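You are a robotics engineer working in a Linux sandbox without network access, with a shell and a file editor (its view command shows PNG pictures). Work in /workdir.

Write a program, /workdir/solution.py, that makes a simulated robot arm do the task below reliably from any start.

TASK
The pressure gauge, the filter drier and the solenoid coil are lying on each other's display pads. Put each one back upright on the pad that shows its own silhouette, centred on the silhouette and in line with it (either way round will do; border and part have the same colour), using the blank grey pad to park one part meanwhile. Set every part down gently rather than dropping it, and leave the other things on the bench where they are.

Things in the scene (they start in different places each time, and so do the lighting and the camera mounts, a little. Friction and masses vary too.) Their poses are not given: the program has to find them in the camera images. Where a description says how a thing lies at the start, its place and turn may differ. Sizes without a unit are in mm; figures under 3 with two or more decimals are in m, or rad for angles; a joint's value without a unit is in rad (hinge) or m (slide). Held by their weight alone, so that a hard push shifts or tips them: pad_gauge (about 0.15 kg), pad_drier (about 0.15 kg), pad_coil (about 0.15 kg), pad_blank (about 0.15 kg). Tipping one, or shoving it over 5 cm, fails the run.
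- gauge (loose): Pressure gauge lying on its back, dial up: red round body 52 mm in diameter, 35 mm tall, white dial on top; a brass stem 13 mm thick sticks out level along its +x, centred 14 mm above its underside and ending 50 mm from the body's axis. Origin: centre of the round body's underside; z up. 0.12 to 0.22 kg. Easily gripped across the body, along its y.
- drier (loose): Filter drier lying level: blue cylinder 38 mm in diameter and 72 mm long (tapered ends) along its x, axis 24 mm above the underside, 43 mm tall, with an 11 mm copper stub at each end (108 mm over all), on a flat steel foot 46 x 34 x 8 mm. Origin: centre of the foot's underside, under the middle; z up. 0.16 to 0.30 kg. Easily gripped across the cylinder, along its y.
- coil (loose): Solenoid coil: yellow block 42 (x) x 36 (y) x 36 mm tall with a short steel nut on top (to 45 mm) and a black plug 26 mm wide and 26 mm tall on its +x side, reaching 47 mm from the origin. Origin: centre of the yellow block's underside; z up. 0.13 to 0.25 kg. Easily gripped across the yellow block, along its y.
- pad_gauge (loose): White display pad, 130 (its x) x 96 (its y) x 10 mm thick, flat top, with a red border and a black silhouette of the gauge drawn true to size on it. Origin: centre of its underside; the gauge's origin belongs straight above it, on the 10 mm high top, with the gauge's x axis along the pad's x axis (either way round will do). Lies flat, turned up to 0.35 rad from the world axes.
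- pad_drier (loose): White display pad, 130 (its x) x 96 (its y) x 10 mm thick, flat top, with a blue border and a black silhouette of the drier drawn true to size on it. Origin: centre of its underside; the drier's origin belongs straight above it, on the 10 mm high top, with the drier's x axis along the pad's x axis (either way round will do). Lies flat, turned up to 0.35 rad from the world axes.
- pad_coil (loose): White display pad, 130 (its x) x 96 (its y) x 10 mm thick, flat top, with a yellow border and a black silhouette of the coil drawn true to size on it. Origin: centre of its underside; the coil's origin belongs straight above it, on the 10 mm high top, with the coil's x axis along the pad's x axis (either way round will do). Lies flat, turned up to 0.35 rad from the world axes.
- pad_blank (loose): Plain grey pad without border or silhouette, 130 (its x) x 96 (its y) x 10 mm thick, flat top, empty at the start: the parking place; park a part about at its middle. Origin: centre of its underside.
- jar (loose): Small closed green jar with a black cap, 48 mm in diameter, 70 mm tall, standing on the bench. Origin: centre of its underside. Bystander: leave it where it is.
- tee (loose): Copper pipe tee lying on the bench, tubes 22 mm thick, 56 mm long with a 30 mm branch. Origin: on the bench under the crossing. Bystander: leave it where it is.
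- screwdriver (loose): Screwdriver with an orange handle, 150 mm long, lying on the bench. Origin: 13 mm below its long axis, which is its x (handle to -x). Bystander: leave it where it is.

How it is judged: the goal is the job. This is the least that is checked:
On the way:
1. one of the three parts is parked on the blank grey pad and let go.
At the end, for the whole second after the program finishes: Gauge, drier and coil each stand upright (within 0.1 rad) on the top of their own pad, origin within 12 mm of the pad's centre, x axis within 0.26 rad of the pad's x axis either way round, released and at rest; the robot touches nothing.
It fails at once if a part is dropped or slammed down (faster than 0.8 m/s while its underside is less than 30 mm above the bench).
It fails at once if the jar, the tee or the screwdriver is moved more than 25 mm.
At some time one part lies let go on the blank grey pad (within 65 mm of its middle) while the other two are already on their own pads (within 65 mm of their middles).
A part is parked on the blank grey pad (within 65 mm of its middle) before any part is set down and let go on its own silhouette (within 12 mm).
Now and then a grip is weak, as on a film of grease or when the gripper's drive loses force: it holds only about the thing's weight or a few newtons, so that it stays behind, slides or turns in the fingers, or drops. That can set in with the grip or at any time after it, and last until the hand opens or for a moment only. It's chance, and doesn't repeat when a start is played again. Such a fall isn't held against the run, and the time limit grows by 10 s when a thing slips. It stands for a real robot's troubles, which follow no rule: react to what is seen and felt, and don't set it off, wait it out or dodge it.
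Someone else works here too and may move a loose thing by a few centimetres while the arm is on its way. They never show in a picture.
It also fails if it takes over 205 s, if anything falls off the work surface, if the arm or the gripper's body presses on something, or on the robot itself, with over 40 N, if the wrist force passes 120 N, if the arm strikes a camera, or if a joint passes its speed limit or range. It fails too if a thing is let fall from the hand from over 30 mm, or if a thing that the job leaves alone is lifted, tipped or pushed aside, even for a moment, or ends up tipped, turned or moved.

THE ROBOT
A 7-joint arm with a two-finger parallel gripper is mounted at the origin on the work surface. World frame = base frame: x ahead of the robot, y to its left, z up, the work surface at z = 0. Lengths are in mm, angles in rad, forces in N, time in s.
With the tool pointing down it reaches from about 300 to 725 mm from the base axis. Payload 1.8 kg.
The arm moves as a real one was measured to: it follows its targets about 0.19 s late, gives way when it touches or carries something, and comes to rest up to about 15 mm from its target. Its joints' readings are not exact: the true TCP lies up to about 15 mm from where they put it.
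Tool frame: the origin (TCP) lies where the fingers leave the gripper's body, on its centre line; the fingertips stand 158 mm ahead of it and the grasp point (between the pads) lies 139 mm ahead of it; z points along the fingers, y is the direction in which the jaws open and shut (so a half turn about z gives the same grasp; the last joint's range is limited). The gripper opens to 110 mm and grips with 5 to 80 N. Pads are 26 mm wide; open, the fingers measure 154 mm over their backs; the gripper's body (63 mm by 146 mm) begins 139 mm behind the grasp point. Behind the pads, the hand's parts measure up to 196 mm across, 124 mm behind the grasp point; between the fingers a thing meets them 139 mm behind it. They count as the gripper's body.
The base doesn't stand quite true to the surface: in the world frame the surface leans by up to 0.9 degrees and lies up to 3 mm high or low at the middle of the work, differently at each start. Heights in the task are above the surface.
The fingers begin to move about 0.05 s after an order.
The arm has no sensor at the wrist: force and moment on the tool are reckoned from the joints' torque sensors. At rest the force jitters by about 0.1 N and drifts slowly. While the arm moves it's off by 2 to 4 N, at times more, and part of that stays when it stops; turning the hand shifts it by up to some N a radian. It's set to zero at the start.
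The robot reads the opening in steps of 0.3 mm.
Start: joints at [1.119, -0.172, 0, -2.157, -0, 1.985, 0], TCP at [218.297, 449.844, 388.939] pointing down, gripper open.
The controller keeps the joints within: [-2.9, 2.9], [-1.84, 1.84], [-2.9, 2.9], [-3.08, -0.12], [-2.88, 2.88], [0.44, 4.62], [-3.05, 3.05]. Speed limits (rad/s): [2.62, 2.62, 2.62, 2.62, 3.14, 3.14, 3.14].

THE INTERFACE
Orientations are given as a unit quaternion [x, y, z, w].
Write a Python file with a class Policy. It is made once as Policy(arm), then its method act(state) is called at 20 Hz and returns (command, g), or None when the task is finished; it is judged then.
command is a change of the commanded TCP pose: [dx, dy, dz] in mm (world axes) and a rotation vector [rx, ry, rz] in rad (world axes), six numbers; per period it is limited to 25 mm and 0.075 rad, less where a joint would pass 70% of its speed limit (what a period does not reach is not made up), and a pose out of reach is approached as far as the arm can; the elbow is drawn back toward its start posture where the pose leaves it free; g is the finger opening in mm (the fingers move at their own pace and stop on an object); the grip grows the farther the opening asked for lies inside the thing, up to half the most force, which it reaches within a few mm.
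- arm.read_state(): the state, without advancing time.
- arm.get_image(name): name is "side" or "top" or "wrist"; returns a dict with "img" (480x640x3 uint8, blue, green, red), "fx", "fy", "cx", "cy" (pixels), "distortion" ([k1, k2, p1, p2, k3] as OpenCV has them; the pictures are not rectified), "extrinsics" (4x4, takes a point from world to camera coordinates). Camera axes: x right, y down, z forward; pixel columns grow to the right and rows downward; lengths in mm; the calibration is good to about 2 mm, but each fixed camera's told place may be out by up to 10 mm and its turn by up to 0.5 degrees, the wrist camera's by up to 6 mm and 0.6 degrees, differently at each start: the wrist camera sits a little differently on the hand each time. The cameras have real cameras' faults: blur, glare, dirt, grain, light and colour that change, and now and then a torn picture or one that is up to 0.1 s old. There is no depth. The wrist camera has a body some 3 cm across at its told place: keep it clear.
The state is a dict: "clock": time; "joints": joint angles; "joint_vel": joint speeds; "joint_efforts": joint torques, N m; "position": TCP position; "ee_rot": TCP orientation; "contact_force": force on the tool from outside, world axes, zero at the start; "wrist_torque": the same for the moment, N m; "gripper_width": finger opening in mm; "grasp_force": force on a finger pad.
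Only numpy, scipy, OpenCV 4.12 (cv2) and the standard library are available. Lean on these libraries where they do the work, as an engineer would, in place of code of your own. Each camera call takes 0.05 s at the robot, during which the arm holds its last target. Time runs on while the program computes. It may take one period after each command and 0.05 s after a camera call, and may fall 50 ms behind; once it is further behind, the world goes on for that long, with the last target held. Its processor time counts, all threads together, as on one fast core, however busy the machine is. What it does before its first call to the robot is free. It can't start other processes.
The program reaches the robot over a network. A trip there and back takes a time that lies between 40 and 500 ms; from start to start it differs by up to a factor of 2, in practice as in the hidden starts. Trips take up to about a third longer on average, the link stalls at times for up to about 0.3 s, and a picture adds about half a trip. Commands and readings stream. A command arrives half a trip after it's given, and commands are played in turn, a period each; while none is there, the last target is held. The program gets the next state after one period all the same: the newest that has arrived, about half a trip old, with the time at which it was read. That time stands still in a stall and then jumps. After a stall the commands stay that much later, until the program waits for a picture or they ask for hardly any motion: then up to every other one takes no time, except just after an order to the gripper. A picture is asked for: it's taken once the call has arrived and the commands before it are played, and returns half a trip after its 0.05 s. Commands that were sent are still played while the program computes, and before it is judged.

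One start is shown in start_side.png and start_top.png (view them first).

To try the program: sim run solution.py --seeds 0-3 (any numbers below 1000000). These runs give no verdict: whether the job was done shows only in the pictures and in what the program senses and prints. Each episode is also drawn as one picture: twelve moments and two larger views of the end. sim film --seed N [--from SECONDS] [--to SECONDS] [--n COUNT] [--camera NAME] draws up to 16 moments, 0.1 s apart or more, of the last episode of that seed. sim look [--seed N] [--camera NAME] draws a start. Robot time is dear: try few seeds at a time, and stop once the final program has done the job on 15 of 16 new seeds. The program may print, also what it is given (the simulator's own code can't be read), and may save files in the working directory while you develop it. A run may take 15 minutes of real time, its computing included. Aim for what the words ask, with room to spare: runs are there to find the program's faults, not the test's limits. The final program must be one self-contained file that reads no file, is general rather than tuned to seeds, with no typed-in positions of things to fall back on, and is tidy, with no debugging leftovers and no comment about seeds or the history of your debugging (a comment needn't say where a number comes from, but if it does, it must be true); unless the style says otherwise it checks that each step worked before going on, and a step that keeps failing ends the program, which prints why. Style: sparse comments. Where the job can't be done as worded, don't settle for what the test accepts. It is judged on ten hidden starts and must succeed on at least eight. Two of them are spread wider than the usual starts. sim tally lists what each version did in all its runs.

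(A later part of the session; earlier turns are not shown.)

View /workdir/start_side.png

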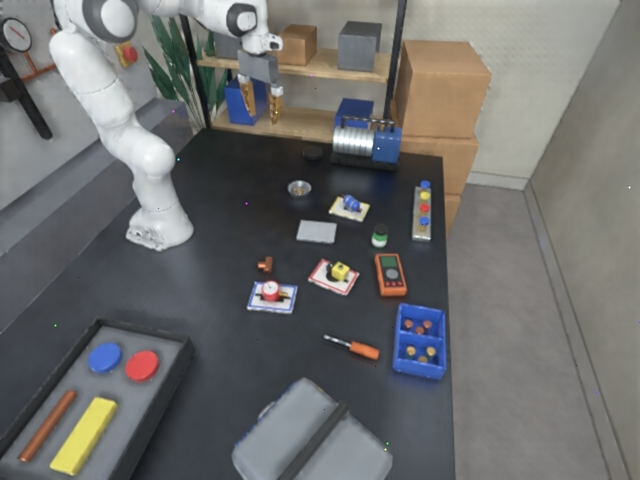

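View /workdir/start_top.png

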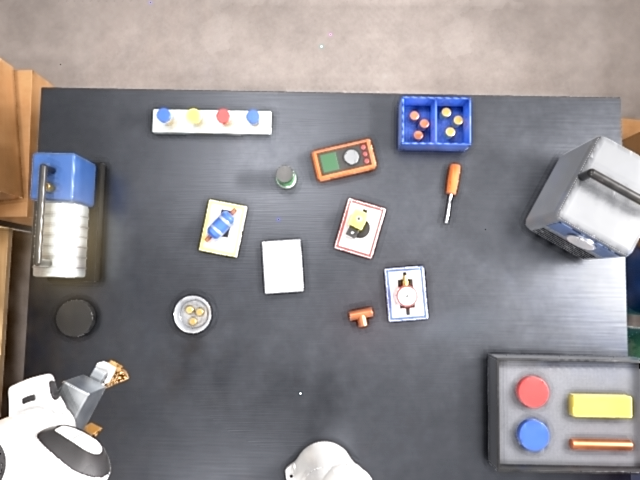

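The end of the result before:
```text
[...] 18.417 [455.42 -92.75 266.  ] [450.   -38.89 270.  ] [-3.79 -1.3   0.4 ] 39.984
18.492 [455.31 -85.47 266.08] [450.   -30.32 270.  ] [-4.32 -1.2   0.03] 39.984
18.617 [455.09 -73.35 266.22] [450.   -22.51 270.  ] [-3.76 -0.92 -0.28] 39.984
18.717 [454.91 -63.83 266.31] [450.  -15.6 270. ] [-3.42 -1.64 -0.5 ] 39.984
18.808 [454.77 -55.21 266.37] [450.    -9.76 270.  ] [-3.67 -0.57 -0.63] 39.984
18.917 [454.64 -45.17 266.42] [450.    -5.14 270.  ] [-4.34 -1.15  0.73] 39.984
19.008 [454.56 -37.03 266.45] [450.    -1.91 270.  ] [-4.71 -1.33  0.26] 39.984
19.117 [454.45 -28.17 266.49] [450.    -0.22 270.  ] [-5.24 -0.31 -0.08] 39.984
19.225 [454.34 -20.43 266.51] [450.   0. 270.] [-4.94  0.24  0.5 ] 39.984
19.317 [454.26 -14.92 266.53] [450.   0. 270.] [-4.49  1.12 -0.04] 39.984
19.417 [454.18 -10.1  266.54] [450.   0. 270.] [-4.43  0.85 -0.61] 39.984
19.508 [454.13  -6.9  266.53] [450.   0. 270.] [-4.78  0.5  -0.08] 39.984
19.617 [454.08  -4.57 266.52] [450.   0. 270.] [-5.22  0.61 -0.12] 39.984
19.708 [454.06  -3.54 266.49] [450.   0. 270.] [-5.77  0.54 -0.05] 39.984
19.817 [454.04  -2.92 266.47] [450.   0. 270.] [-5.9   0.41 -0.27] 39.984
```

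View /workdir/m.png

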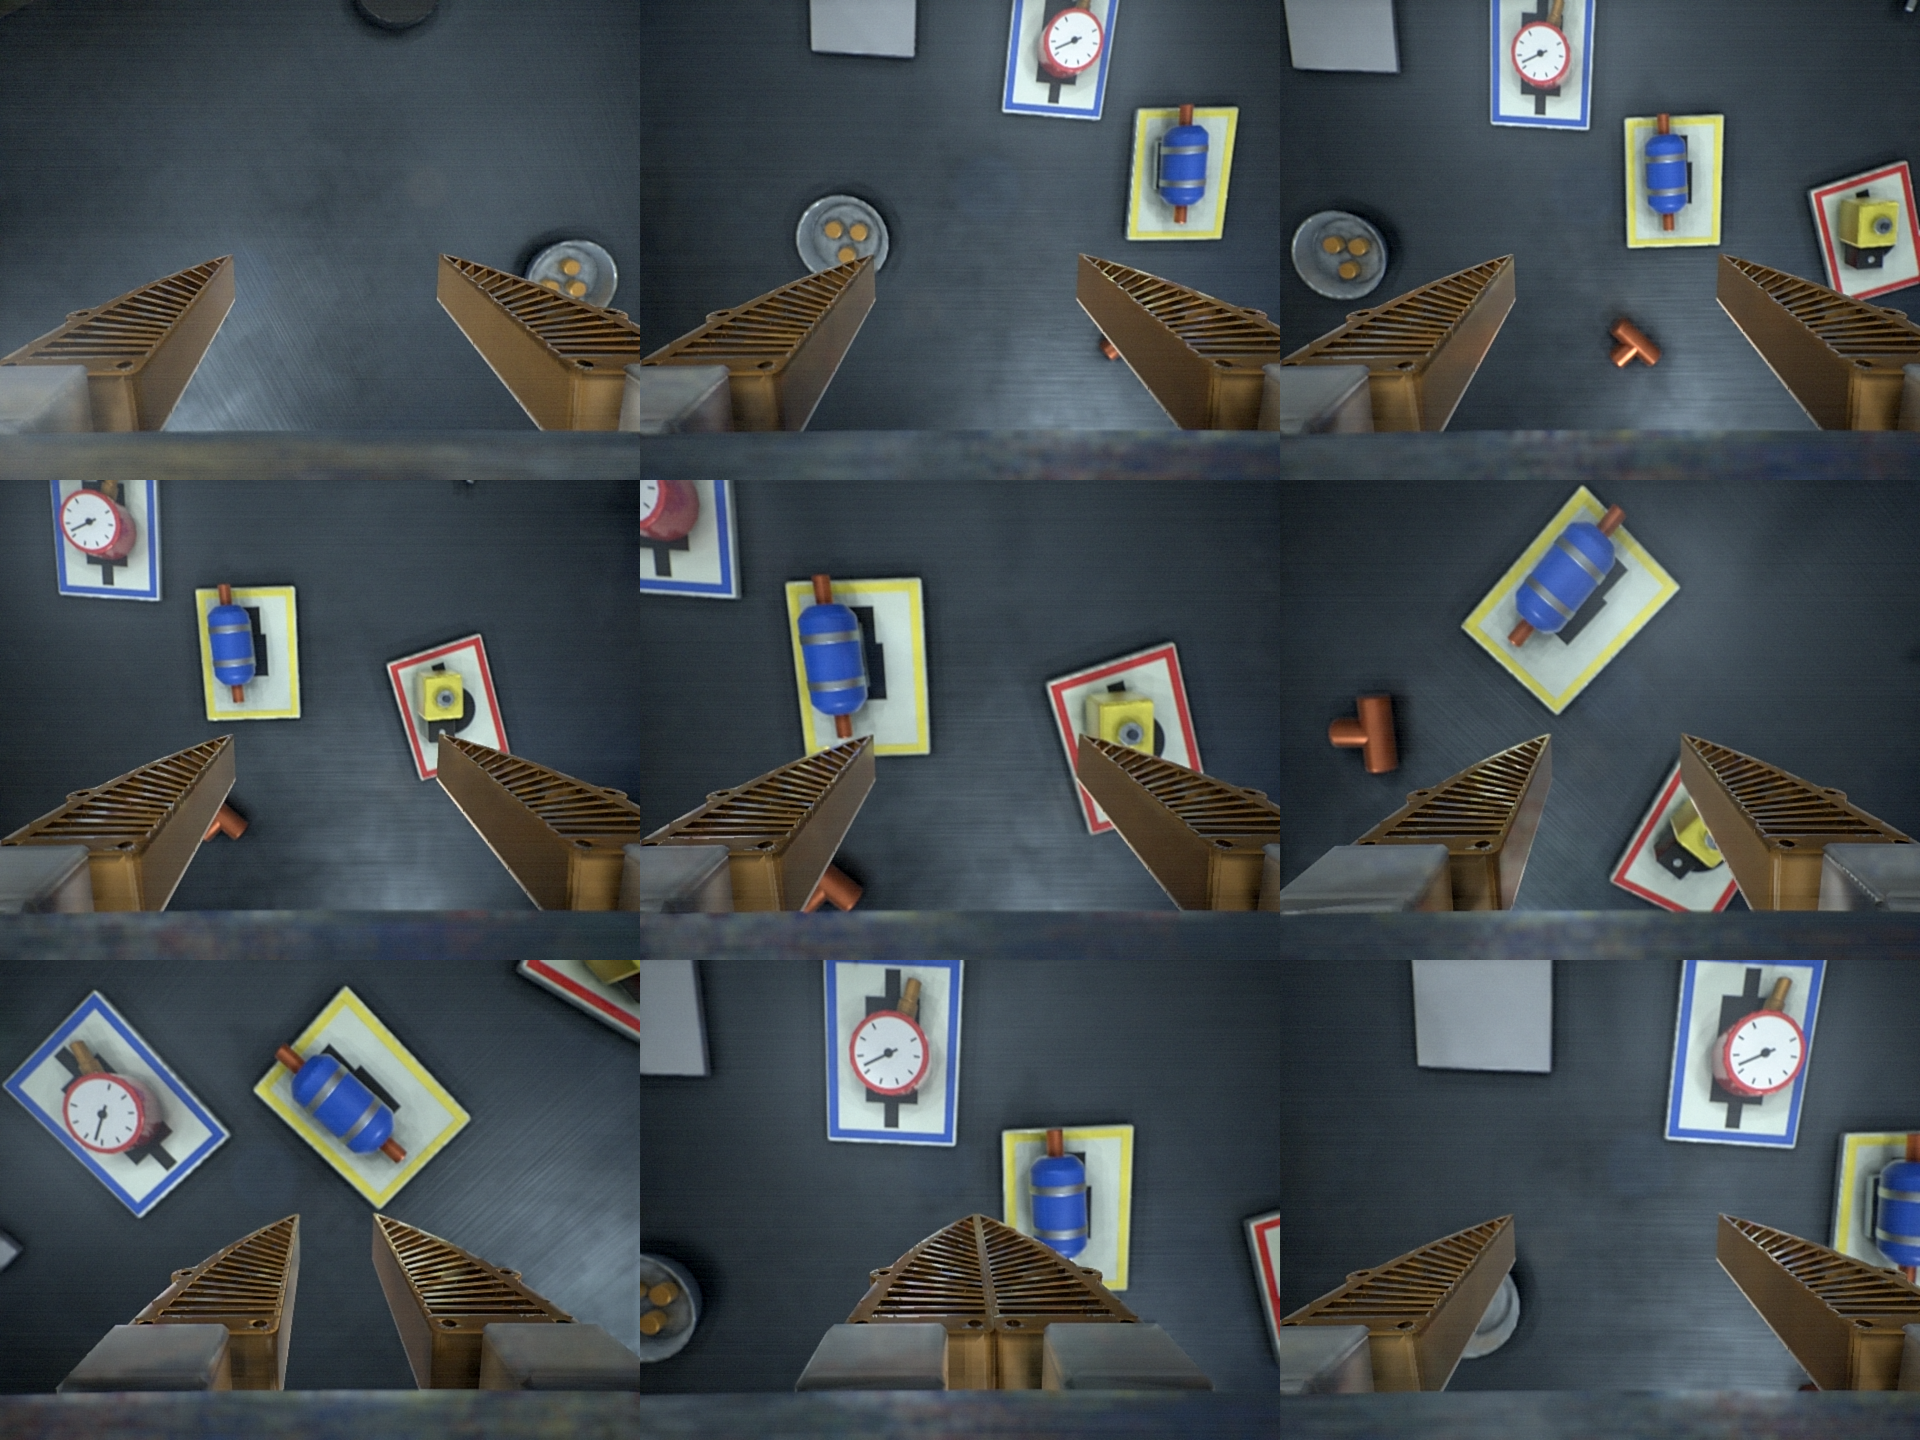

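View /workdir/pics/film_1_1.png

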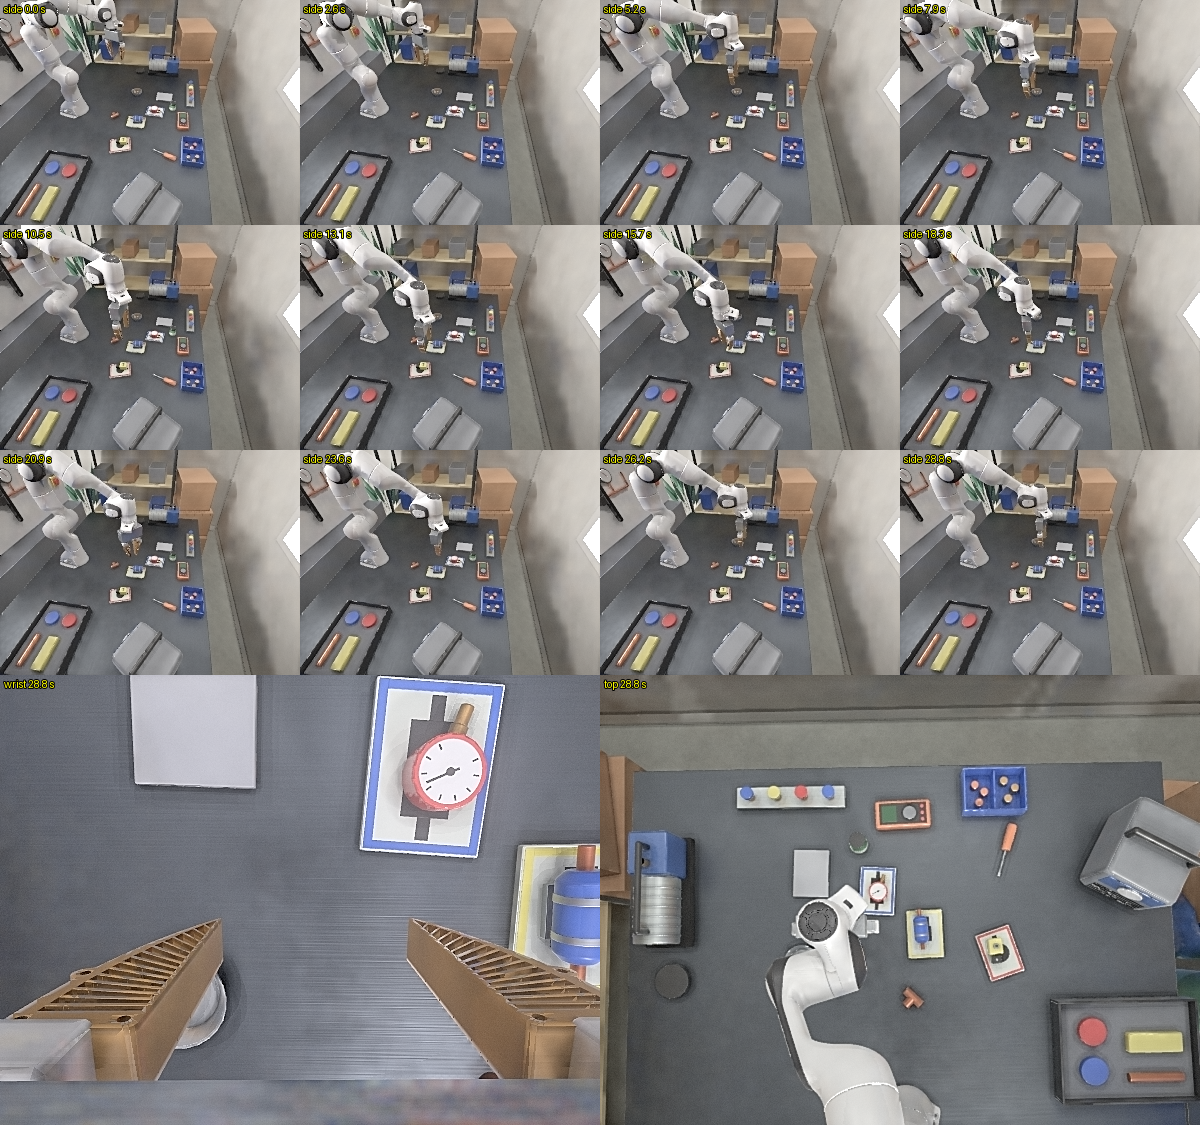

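```bash
cd /workdir; for s in $(seq 7 30); do f=$(sim look --seed $s --camera top | awk '{print $2}'); cp $f d/top_$s.png; done; for s in 1 2 3 4 5 6; do cp pics/look_$s.png d/top_$s.png; done
cat > t_top.py <<'E'
import cv2,numpy as np,pickle,time
log,sh=pickle.load(open('d/probe.pkl','rb'))
cam=sh[0][1]; E=cam['extrinsics']
res=2.5
xs=np.arange(220,860,res); ys=np.arange(-560,560,res)
X,Y=np.meshgrid(xs,ys,indexing='ij')
P=np.stack([X,Y,X*0+10],-1)@E[:3,:3].T+E[:3,3]
u=(P[...,0]/P[...,2]*cam['fx']+cam['cx']).astype('f4');v=(P[...,1]/P[...,2]*cam['fy']+cam['cy']).astype('f4')
out=[]
for s in range(1,31):
    r=cv2.remap(cv2.imread(f'd/top_{s}.png'),u,v,1)
    out.append(r[::-1,::-1])
cv2.imwrite('m.png',np.vstack([np.hstack(out[i:i+4]) for i in range(6,30,4)]))
E
python3 t_top.py
```

View /workdir/m.png

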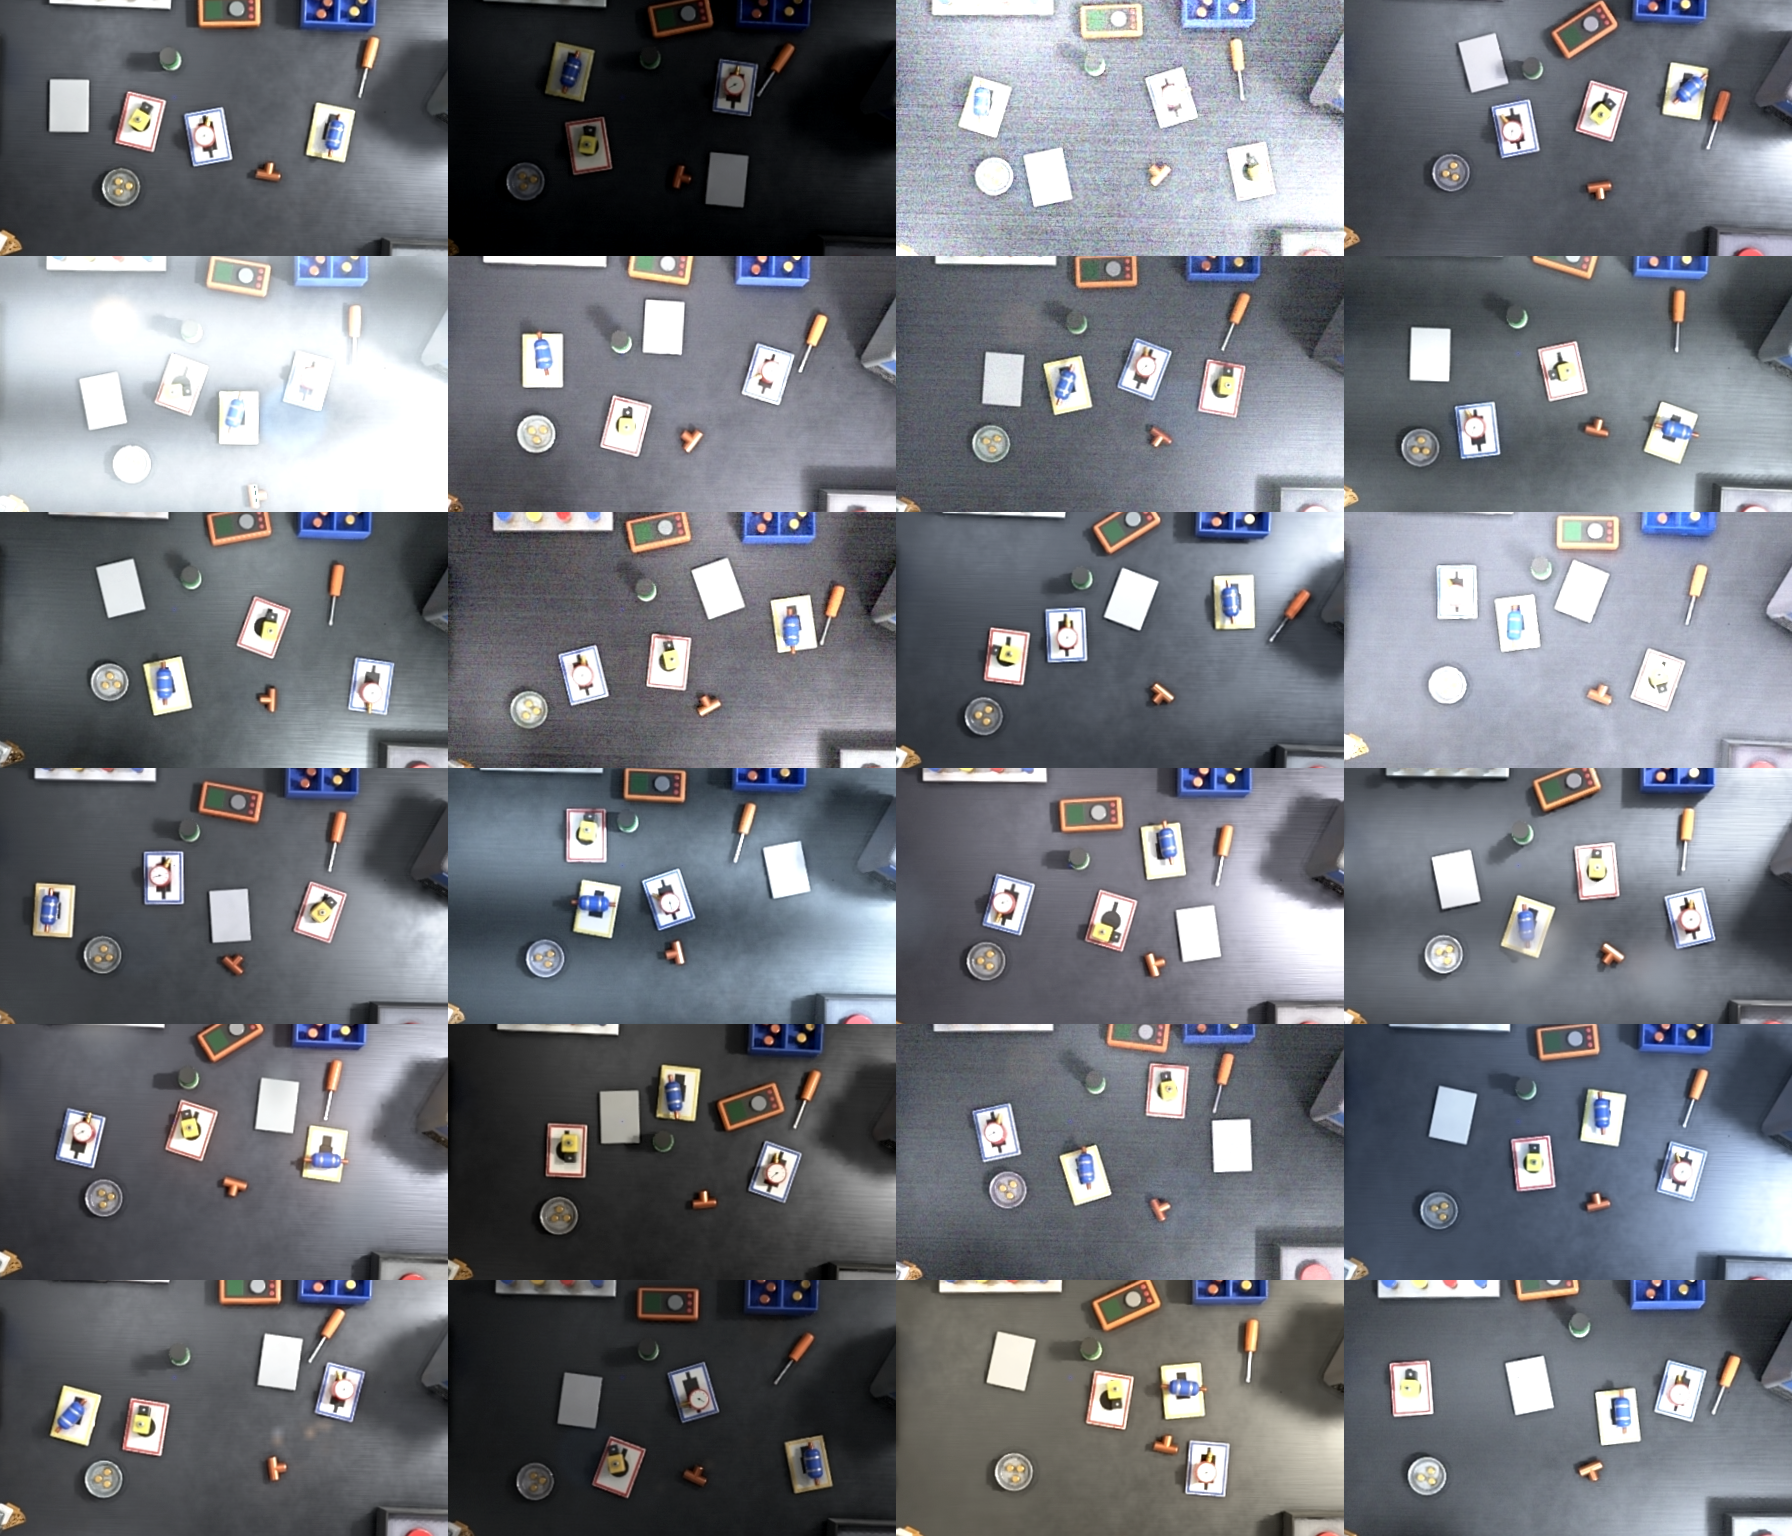

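```bash
cd /workdir; for s in 8 9 11 18 5 30; do for c in wrist side; do f=$(sim look --seed $s --camera $c | awk '{print $2}'); cp $f d/${c}_$s.png; done; done
python3 -c "
import cv2,numpy as np
S=[8,9,11,18,5,30]
r=[np.hstack([cv2.imread(f'd/{c}_{s}.png') for s in S[i:i+3]]) for i in (0,3) for c in ('wrist','side')]
cv2.imwrite('m.png',np.vstack(r))"
```

View /workdir/m.png

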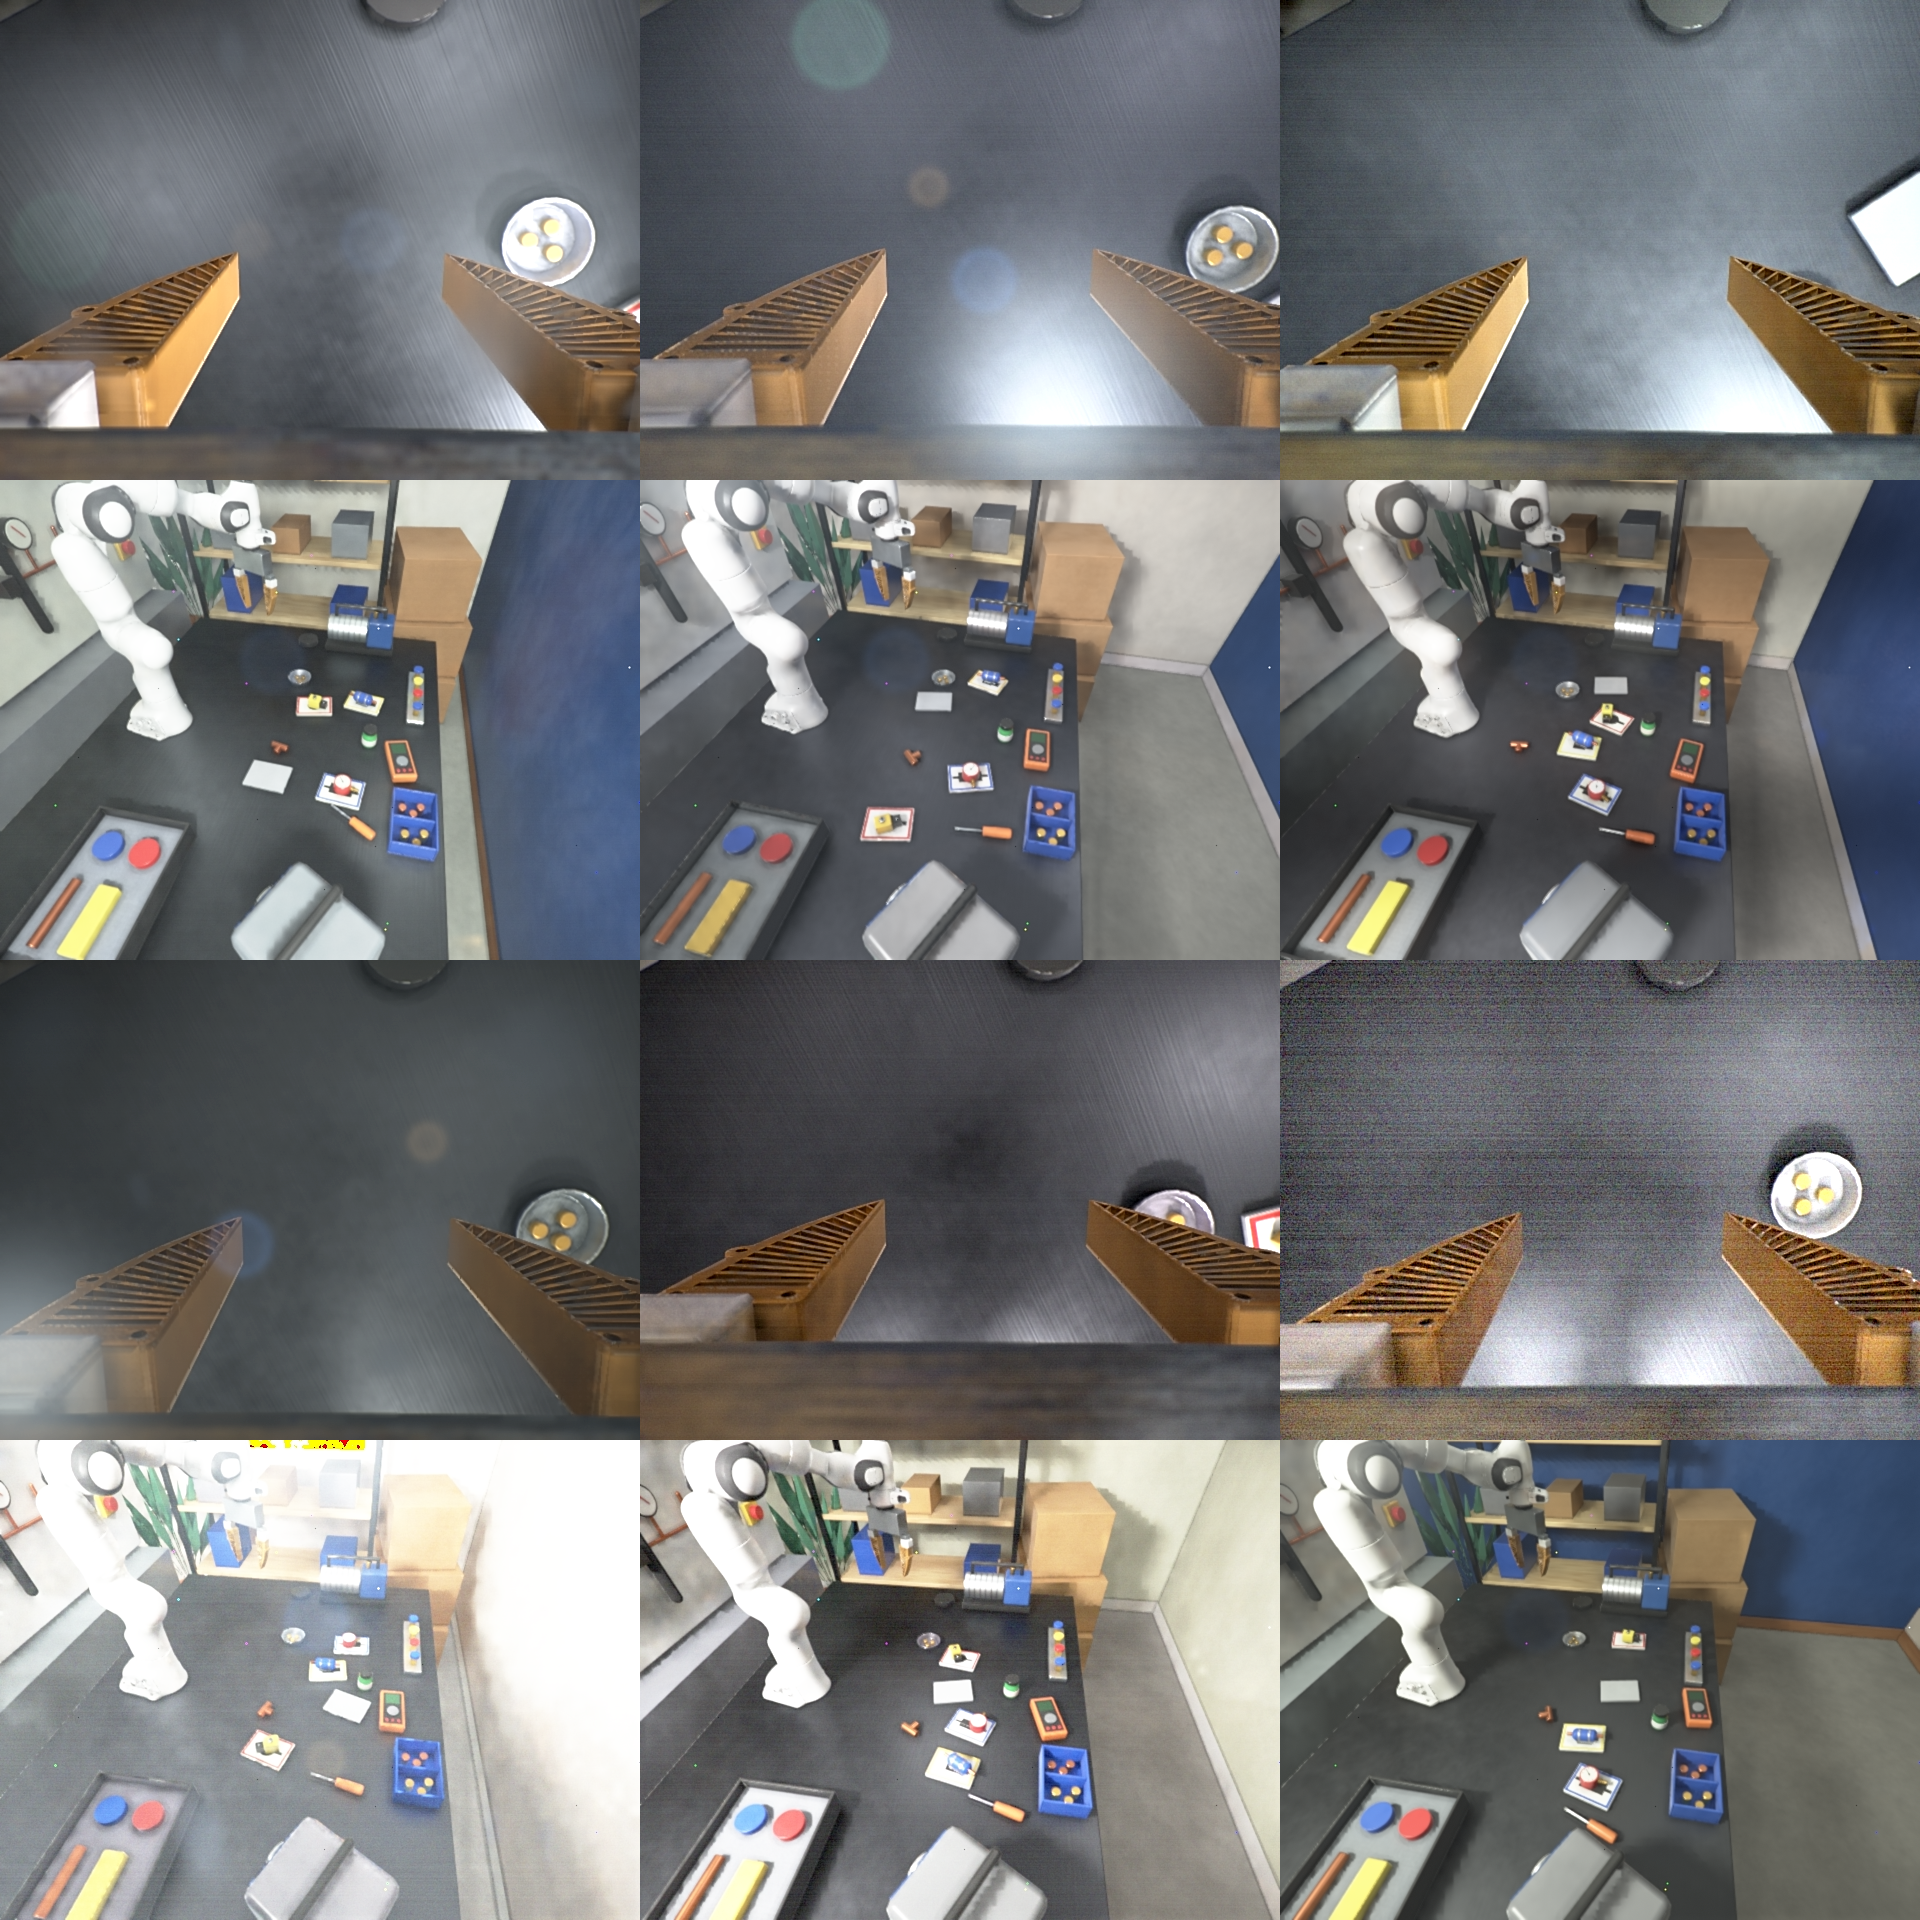

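```bash
cd /workdir; cat > v0.py <<'E'
import cv2,numpy as np
from scipy.spatial.transform import Rotation as Rot
PAD=np.array([65.,48.])
def rz(a):
    c,s=np.cos(a),np.sin(a); return np.array([[c,-s,0],[s,c,0],[0,0,1.]])
class View:
    def __init__(s,shot):
        s.img=shot['img']; s.E=np.array(shot['extrinsics'],float)
        s.f=np.array([shot['fx'],shot['fy']]); s.c=np.array([shot['cx'],shot['cy']]); s.k=shot['distortion'][0]
    def project(s,P):
        q=P@s.E[:3,:3].T+s.E[:3,3]; n=q[...,:2]/q[...,2:]
        return n*(1+s.k*(n*n).sum(-1,keepdims=True))*s.f+s.c
    def sample(s,img,P):
        return cv2.remap(img,s.project(P).astype('f4'),None,cv2.INTER_LINEAR,borderMode=cv2.BORDER_REPLICATE)
RES=2.5
GX,GY=np.meshgrid(np.arange(200,840,RES),np.arange(-600,600,RES),indexing='ij')
YAWS=np.arange(-0.63,0.64,0.07)
def pad_scores(view):
    g=view.sample(view.img,np.dstack([GX,GY,GX*0+10])).astype('f4').mean(2)
    g=cv2.GaussianBlur(g,(0,0),1.0)
    gx,gy=np.gradient(g)
    m=np.hypot(gx,gy); n=m+2*np.median(m)+0.3
    gx/=n; gy/=n
    out=[]
    for a in YAWS:
        R=rz(a)[:2,:2]; sides=[]
        for ax in (0,1):
            d=gx*R[0,ax]+gy*R[1,ax]
            L=PAD[1-ax]-4; k=np.zeros((53,53),'f4'); t=R[::-1,1-ax]*L/RES
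            cv2.line(k,tuple(np.round((26-t)*16).astype(int)),tuple(np.round((26+t)*16).astype(int)),1,1,8,4)
            line=cv2.filter2D(d.astype('f4'),-1,k/k.sum())
            for sg in (-1,1):
                o=R[::-1,ax]*sg*PAD[ax]/RES
                sides.append(cv2.warpAffine(cv2.dilate(-sg*line,np.ones((2,2))),np.float32([[1,0,-o[0]-.5],[0,1,-o[1]-.5]]),g.shape[::-1]))
        out.append(0.5*np.mean(sides,0)+0.5*np.min(sides,0))
    out=np.array(out); return out.max(0),YAWS[out.argmax(0)]
def peaks(sc,n):
    sc=sc.copy(); r=[]
    for _ in range(n):
        i=np.unravel_index(sc.argmax(),sc.shape); r.append((i,sc[i]))
        sc[np.hypot(GX-GX[i],GY-GY[i])<85]=-1
    return r
E
cat > t_top.py <<'E'
from v0 import *
import pickle,time,os
log,sh=pickle.load(open('d/probe.pkl','rb'))
for c,k in (('top',0),('side',1)):
  for s in range(1,31):
    if not os.path.exists(f'd/{c}_{s}.png'): continue
    v=View({**sh[k][1],'img':cv2.imread(f'd/{c}_{s}.png')})
    t=time.time(); sc,yw=pad_scores(v)
    print(c,s,round(time.time()-t,2),' '.join(f'({GX[i]:.0f},{GY[i]:.0f}) {x:.2f}' for i,x in peaks(sc,6)))
E
python3 t_top.py
```

```text
top 1 1.41 (640,260) 0.95 (468,-48) 0.95 (410,-250) 0.93 (585,80) 0.92 (745,-210) 0.33 (682,68) 0.32
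top 2 1.34 (392,-242) 0.91 (470,398) 0.90 (458,55) 0.88 (592,-68) 0.87 (312,285) 0.27 (370,415) 0.22
top 3 1.35 (578,-288) 0.95 (695,228) 0.93 (572,-85) 0.92 (575,58) 0.81 (640,162) 0.35 (662,18) 0.31
top 4 1.32 (602,-68) 0.96 (535,348) 0.95 (400,-348) 0.92 (462,158) 0.91 (488,-378) 0.36 (315,-332) 0.30
top 5 1.35 (510,65) 0.94 (508,238) 0.91 (590,-78) 0.90 (562,-232) 0.90 (765,222) 0.34 (332,318) 0.31
top 6 1.38 (388,-242) 0.91 (492,418) 0.90 (452,95) 0.86 (668,15) 0.83 (765,-5) 0.28 (672,-218) 0.28
top 7 1.37 (595,385) 0.95 (528,-268) 0.95 (555,208) 0.93 (518,38) 0.92 (750,-408) 0.35 (420,248) 0.34
top 8 1.38 (410,-138) 0.95 (680,255) 0.94 (495,208) 0.91 (640,-160) 0.90 (712,-235) 0.32 (772,228) 0.30
top 9 1.37 (415,178) 0.78 (615,-130) 0.76 (592,335) 0.75 (430,-330) 0.64 (442,312) 0.25 (748,-325) 0.23
top 10 1.36 (630,-295) 0.94 (580,-85) 0.93 (702,210) 0.93 (538,130) 0.92 (728,-302) 0.31 (498,-62) 0.29
top 11 1.38 (498,300) 0.88 (455,-38) 0.87 (538,105) 0.75 (548,-212) 0.64 (365,-45) 0.29 (365,238) 0.26
top 12 1.32 (680,20) 0.93 (562,-242) 0.92 (598,322) 0.92 (432,115) 0.89 (455,335) 0.30 (760,120) 0.27
top 13 1.37 (550,290) 0.91 (535,130) 0.90 (575,-62) 0.87 (528,-255) 0.82 (352,320) 0.30 (372,-445) 0.22
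top 14 1.37 (612,342) 0.94 (570,12) 0.92 (422,225) 0.91 (418,-260) 0.89 (268,-268) 0.29 (502,-290) 0.28
top 15 1.35 (425,140) 0.95 (668,258) 0.94 (570,-100) 0.92 (422,-370) 0.85 (278,-308) 0.35 (405,290) 0.32
top 16 1.42 (668,-118) 0.90 (450,220) 0.87 (578,-308) 0.86 (485,8) 0.86 (545,235) 0.27 (338,355) 0.26
top 17 1.34 (640,-30) 0.95 (632,-288) 0.92 (498,282) 0.91 (552,132) 0.91 (740,-440) 0.36 (688,68) 0.32
top 18 1.35 (440,-228) 0.90 (660,-35) 0.90 (580,125) 0.89 (660,275) 0.88 (708,-368) 0.25 (312,545) 0.24
top 19 1.33 (490,-18) 0.95 (502,425) 0.94 (498,-242) 0.92 (585,150) 0.92 (452,-548) 0.38 (710,-330) 0.32
top 20 1.35 (605,-288) 0.92 (530,8) 0.90 (505,188) 0.89 (692,212) 0.84 (608,222) 0.38 (652,-90) 0.29
top 21 1.4 (445,-198) 0.94 (518,278) 0.90 (652,-110) 0.90 (475,20) 0.89 (765,-375) 0.41 (682,-340) 0.34
top 22 1.37 (580,278) 0.93 (462,98) 0.90 (600,-75) 0.86 (485,-305) 0.86 (695,-258) 0.38 (428,305) 0.33
top 23 1.35 (655,-135) 0.94 (592,80) 0.91 (575,358) 0.91 (535,-255) 0.90 (752,-408) 0.42 (665,-345) 0.39
top 24 1.41 (625,130) 0.94 (685,-18) 0.94 (490,-260) 0.92 (542,260) 0.91 (730,-390) 0.40 (688,-215) 0.34
top 25 1.35 (555,-282) 0.92 (480,88) 0.89 (692,-120) 0.88 (588,308) 0.87 (488,288) 0.34 (765,-182) 0.29
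top 26 1.38 (630,288) 0.96 (625,-90) 0.95 (510,85) 0.93 (490,-288) 0.91 (588,-195) 0.30 (742,-295) 0.26
top 27 1.45 (655,-142) 0.96 (520,368) 0.95 (578,-292) 0.92 (490,195) 0.91 (712,-340) 0.38 (508,-170) 0.34
top 28 1.33 (558,228) 0.95 (398,-342) 0.95 (578,-55) 0.93 (390,132) 0.92 (672,-32) 0.34 (355,-422) 0.29
top 29 1.32 (655,270) 0.95 (558,22) 0.90 (580,-160) 0.89 (388,-225) 0.85 (750,-365) 0.45 (495,-165) 0.33
top 30 1.33 (595,95) 0.95 (518,-128) 0.94 (580,-282) 0.93 (588,390) 0.92 (500,378) 0.34 (335,355) 0.31
side 5 1.37 (520,25) 0.91 (572,-265) 0.91 (600,-115) 0.85 (515,190) 0.79 (488,-252) 0.35 (632,-498) 0.34
side 8 1.38 (420,-178) 0.95 (675,192) 0.91 (642,-200) 0.89 (500,150) 0.79 (562,-508) 0.38 (710,-562) 0.36
side 9 1.37 (410,-342) 0.94 (420,168) 0.94 (602,-158) 0.90 (605,305) 0.80 (580,-490) 0.44 (698,-562) 0.40
side 11 1.4 (570,-222) 0.93 (542,278) 0.92 (575,80) 0.89 (488,-45) 0.87 (655,50) 0.44 (402,238) 0.39
side 18 1.39 (640,-25) 0.91 (432,-225) 0.86 (552,130) 0.61 (620,288) 0.60 (738,-550) 0.34 (620,-470) 0.32
side 30 1.43 (525,-170) 0.96 (608,38) 0.95 (582,-322) 0.93 (608,315) 0.73 (362,305) 0.40 (588,-512) 0.38
```

```bash
cd /workdir; (cat v0.py; cat <<'E'
import pickle,time
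np.set_printoptions(precision=2,suppress=True,linewidth=160)
class Policy:
    def __init__(s,arm):
        s.arm=arm; s.g=s.run(); s.log=[]; s.shots=[]
    def act(s,st):
        s.st=st; s.log.append((st,getattr(s,'p',None)))
        return next(s.g,None)
    def shot(s,n,tag=None):
        im=s.arm.get_image(n); b=s.arm.read_state()
        s.shots.append((n,im,tag,b)); return im
    def go(s,p,yaw,g=110,wait=10):
        r=Rot.from_euler('z',yaw)*Rot.from_euler('x',np.pi)
        d=np.array(p)-s.p; w=(r*s.r.inv()).as_rotvec()
        n=int(max(np.linalg.norm(d)/10,np.linalg.norm(w)/0.035,6))
        u=np.linspace(0,1,n+1); u=u*u*(3-2*u)
        p0=s.p
        for k,x in zip(u[1:],np.diff(u)):
            s.p=p0+d*k
            yield np.r_[d*x,w*x],g
        s.r=r
        for _ in range(wait): yield np.zeros(6),g
    def run(s):
        s.p=np.array(s.st['position']); s.r=Rot.from_quat(s.st['ee_rot'])
        top=s.shot('top'); s.shot('side'); im=s.shot('wrist')
        T=np.eye(4);T[:3,:3]=s.r.as_matrix();T[:3,3]=s.p
        print(np.linalg.inv(T)@np.linalg.inv(im['extrinsics']), s.arm.read_state()['clock'],im['fx'],im['cx'],im['cy'],im['distortion'])
        sc,yw=pad_scores(View(top))
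        pads=sorted([(GX[i],GY[i],yw[i]) for i,x in peaks(sc,4)],key=lambda p:-p[1])
        print(np.array(pads))
        for p in pads:
            yield from s.go((p[0],p[1],265),p[2]); s.shot('wrist',p)
            yield from s.go((p[0],p[1],232),p[2],76); s.shot('wrist',p)
            yield from s.go((p[0],p[1],265),p[2],110,0)
        pickle.dump((s.log,s.shots),open(f'd/p2_{int(pads[0][0])}_{int(pads[0][1])}.pkl','wb'))
E
) > probe2.py; sim run probe2.py --seeds 8-11; sim run probe2.py --seeds 18;  sim run probe2.py --seeds 30; ls d/*.pkl
```

```text
seed 8: ran (19.83 s, 1.0 s of it while the program computed)
  peaks (forces smoothed over 0.04 s; joint_speed as a share of its limit): {'wrist_N': 1.68, 'joint_speed': 0.45}; upsets: ['pad_blank was moved 16 mm at 11.8 s']
  printed:
    [[ -0.    -0.98  -0.2   64.78]
     [  1.    -0.     0.   -12.34]
     [ -0.    -0.2    0.98 -62.45]
     [  0.     0.     0.     1.  ]] 1.0333 422.9333333333333 319.09999999999997 233.36666666666667 [0.02 0.   0.   0.   0.  ]
    [[ 672.5   227.5    -0.14]
     [ 490.    172.5     0.21]
     [ 420.   -175.     -0.07]
     [ 650.   -185.     -0.07]]
seed 9: ran (22.08 s, 1.18 s of it while the program computed)
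  peaks (forces smoothed over 0.04 s; joint_speed as a share of its limit): {'wrist_N': 1.55, 'joint_speed': 0.43}; upsets: ['pad_blank was moved 22 mm at 8.8 s']
  printed:
    [[ -0.    -0.98  -0.2   64.77]
     [  1.    -0.     0.   -12.34]
     [ -0.    -0.2    0.98 -62.46]
     [  0.     0.     0.     1.  ]] 1.575 422.9333333333333 319.09999999999997 233.36666666666667 [0.02 0.   0.   0.   0.  ]
    [[ 612.5   322.5    -0.28]
     [ 432.5   167.5     0.21]
     [ 630.   -142.5     0.28]
     [ 442.5  -345.      0.21]]
seed 10: ran (19.5 s, 1.32 s of it while the program computed)
  peaks (forces smoothed over 0.04 s; joint_speed as a share of its limit): {'wrist_N': 1.76, 'joint_speed': 0.43}
  printed:
    [[ -0.    -0.98  -0.2   64.78]
     [  1.    -0.     0.   -12.34]
     [ -0.    -0.2    0.98 -62.46]
     [  0.     0.     0.     1.  ]] 1.1667 422.9333333333333 319.09999999999997 233.36666666666667 [0.02 0.   0.   0.   0.  ]
    [[ 672.5   195.      0.28]
     [ 512.5   107.5     0.21]
     [ 567.5  -107.5    -0.28]
     [ 625.   -315.     -0.14]]
seed 11: ran (20.75 s, 1.29 s of it while the program computed)
  peaks (forces smoothed over 0.04 s; joint_speed as a share of its limit): {'wrist_N': 2.22, 'joint_speed': 0.34}
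  printed:
    [[ -0.    -0.98  -0.2   64.78]
     [  1.    -0.     0.   -12.35]
     [ -0.    -0.2    0.98 -62.45]
     [  0.     0.     0.     1.  ]] 1.6917 422.9333333333333 319.09999999999997 233.36666666666667 [0.02 0.   0.   0.   0.  ]
    [[ 490.    302.5     0.21]
     [ 532.5   105.     -0.35]
     [ 452.5   -40.     -0.  ]
     [ 545.   -215.     -0.28]]
seed 8 drawn, picture: /workdir/pics/film_5_8.png
seed 9 drawn, picture: /workdir/pics/film_5_9.png
seed 10 drawn, picture: /workdir/pics/film_5_10.png
seed 11 drawn, picture: /workdir/pics/film_5_11.png
4 run
seed 18: ran (19.56 s, 0.99 s of it while the program computed)
  peaks (forces smoothed over 0.04 s; joint_speed as a share of its limit): {'wrist_N': 1.92, 'joint_speed': 0.31}; upsets: ['pad_blank was moved 35 mm at 8.4 s']
  printed:
    [[ -0.    -0.98  -0.2   64.78]
     [  1.    -0.     0.   -12.33]
     [ -0.    -0.2    0.98 -62.46]
     [  0.     0.     0.     1.  ]] 1.2 422.9333333333333 319.09999999999997 233.36666666666667 [0.02 0.   0.   0.   0.  ]
    [[ 632.5   287.5     0.07]
     [ 562.5   130.      0.14]
     [ 647.5   -25.     -0.35]
     [ 435.   -225.     -0.28]]
seed 18 drawn, picture: /workdir/pics/film_6_18.png
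1 run
seed 30: ran (19.28 s, 1.18 s of it while the program computed)
  peaks (forces smoothed over 0.04 s; joint_speed as a share of its limit): {'wrist_N': 1.75, 'joint_speed': 0.3}
  printed:
    [[ -0.    -0.98  -0.2   64.77]
     [  1.    -0.     0.   -12.34]
     [ -0.    -0.2    0.98 -62.46]
     [  0.     0.     0.     1.  ]] 1.1417 422.9333333333333 319.09999999999997 233.36666666666667 [0.02 0.   0.   0.   0.  ]
    [[ 595.    365.      0.07]
     [ 602.5    75.      0.21]
     [ 522.5  -142.5     0.14]
     [ 587.5  -297.5    -0.28]]
seed 30 drawn, picture: /workdir/pics/film_7_30.png
1 run
d/p2_490_302.pkl
d/p2_595_365.pkl
d/p2_612_322.pkl
d/p2_632_287.pkl
d/p2_672_195.pkl
d/p2_672_227.pkl
d/probe.pkl
```

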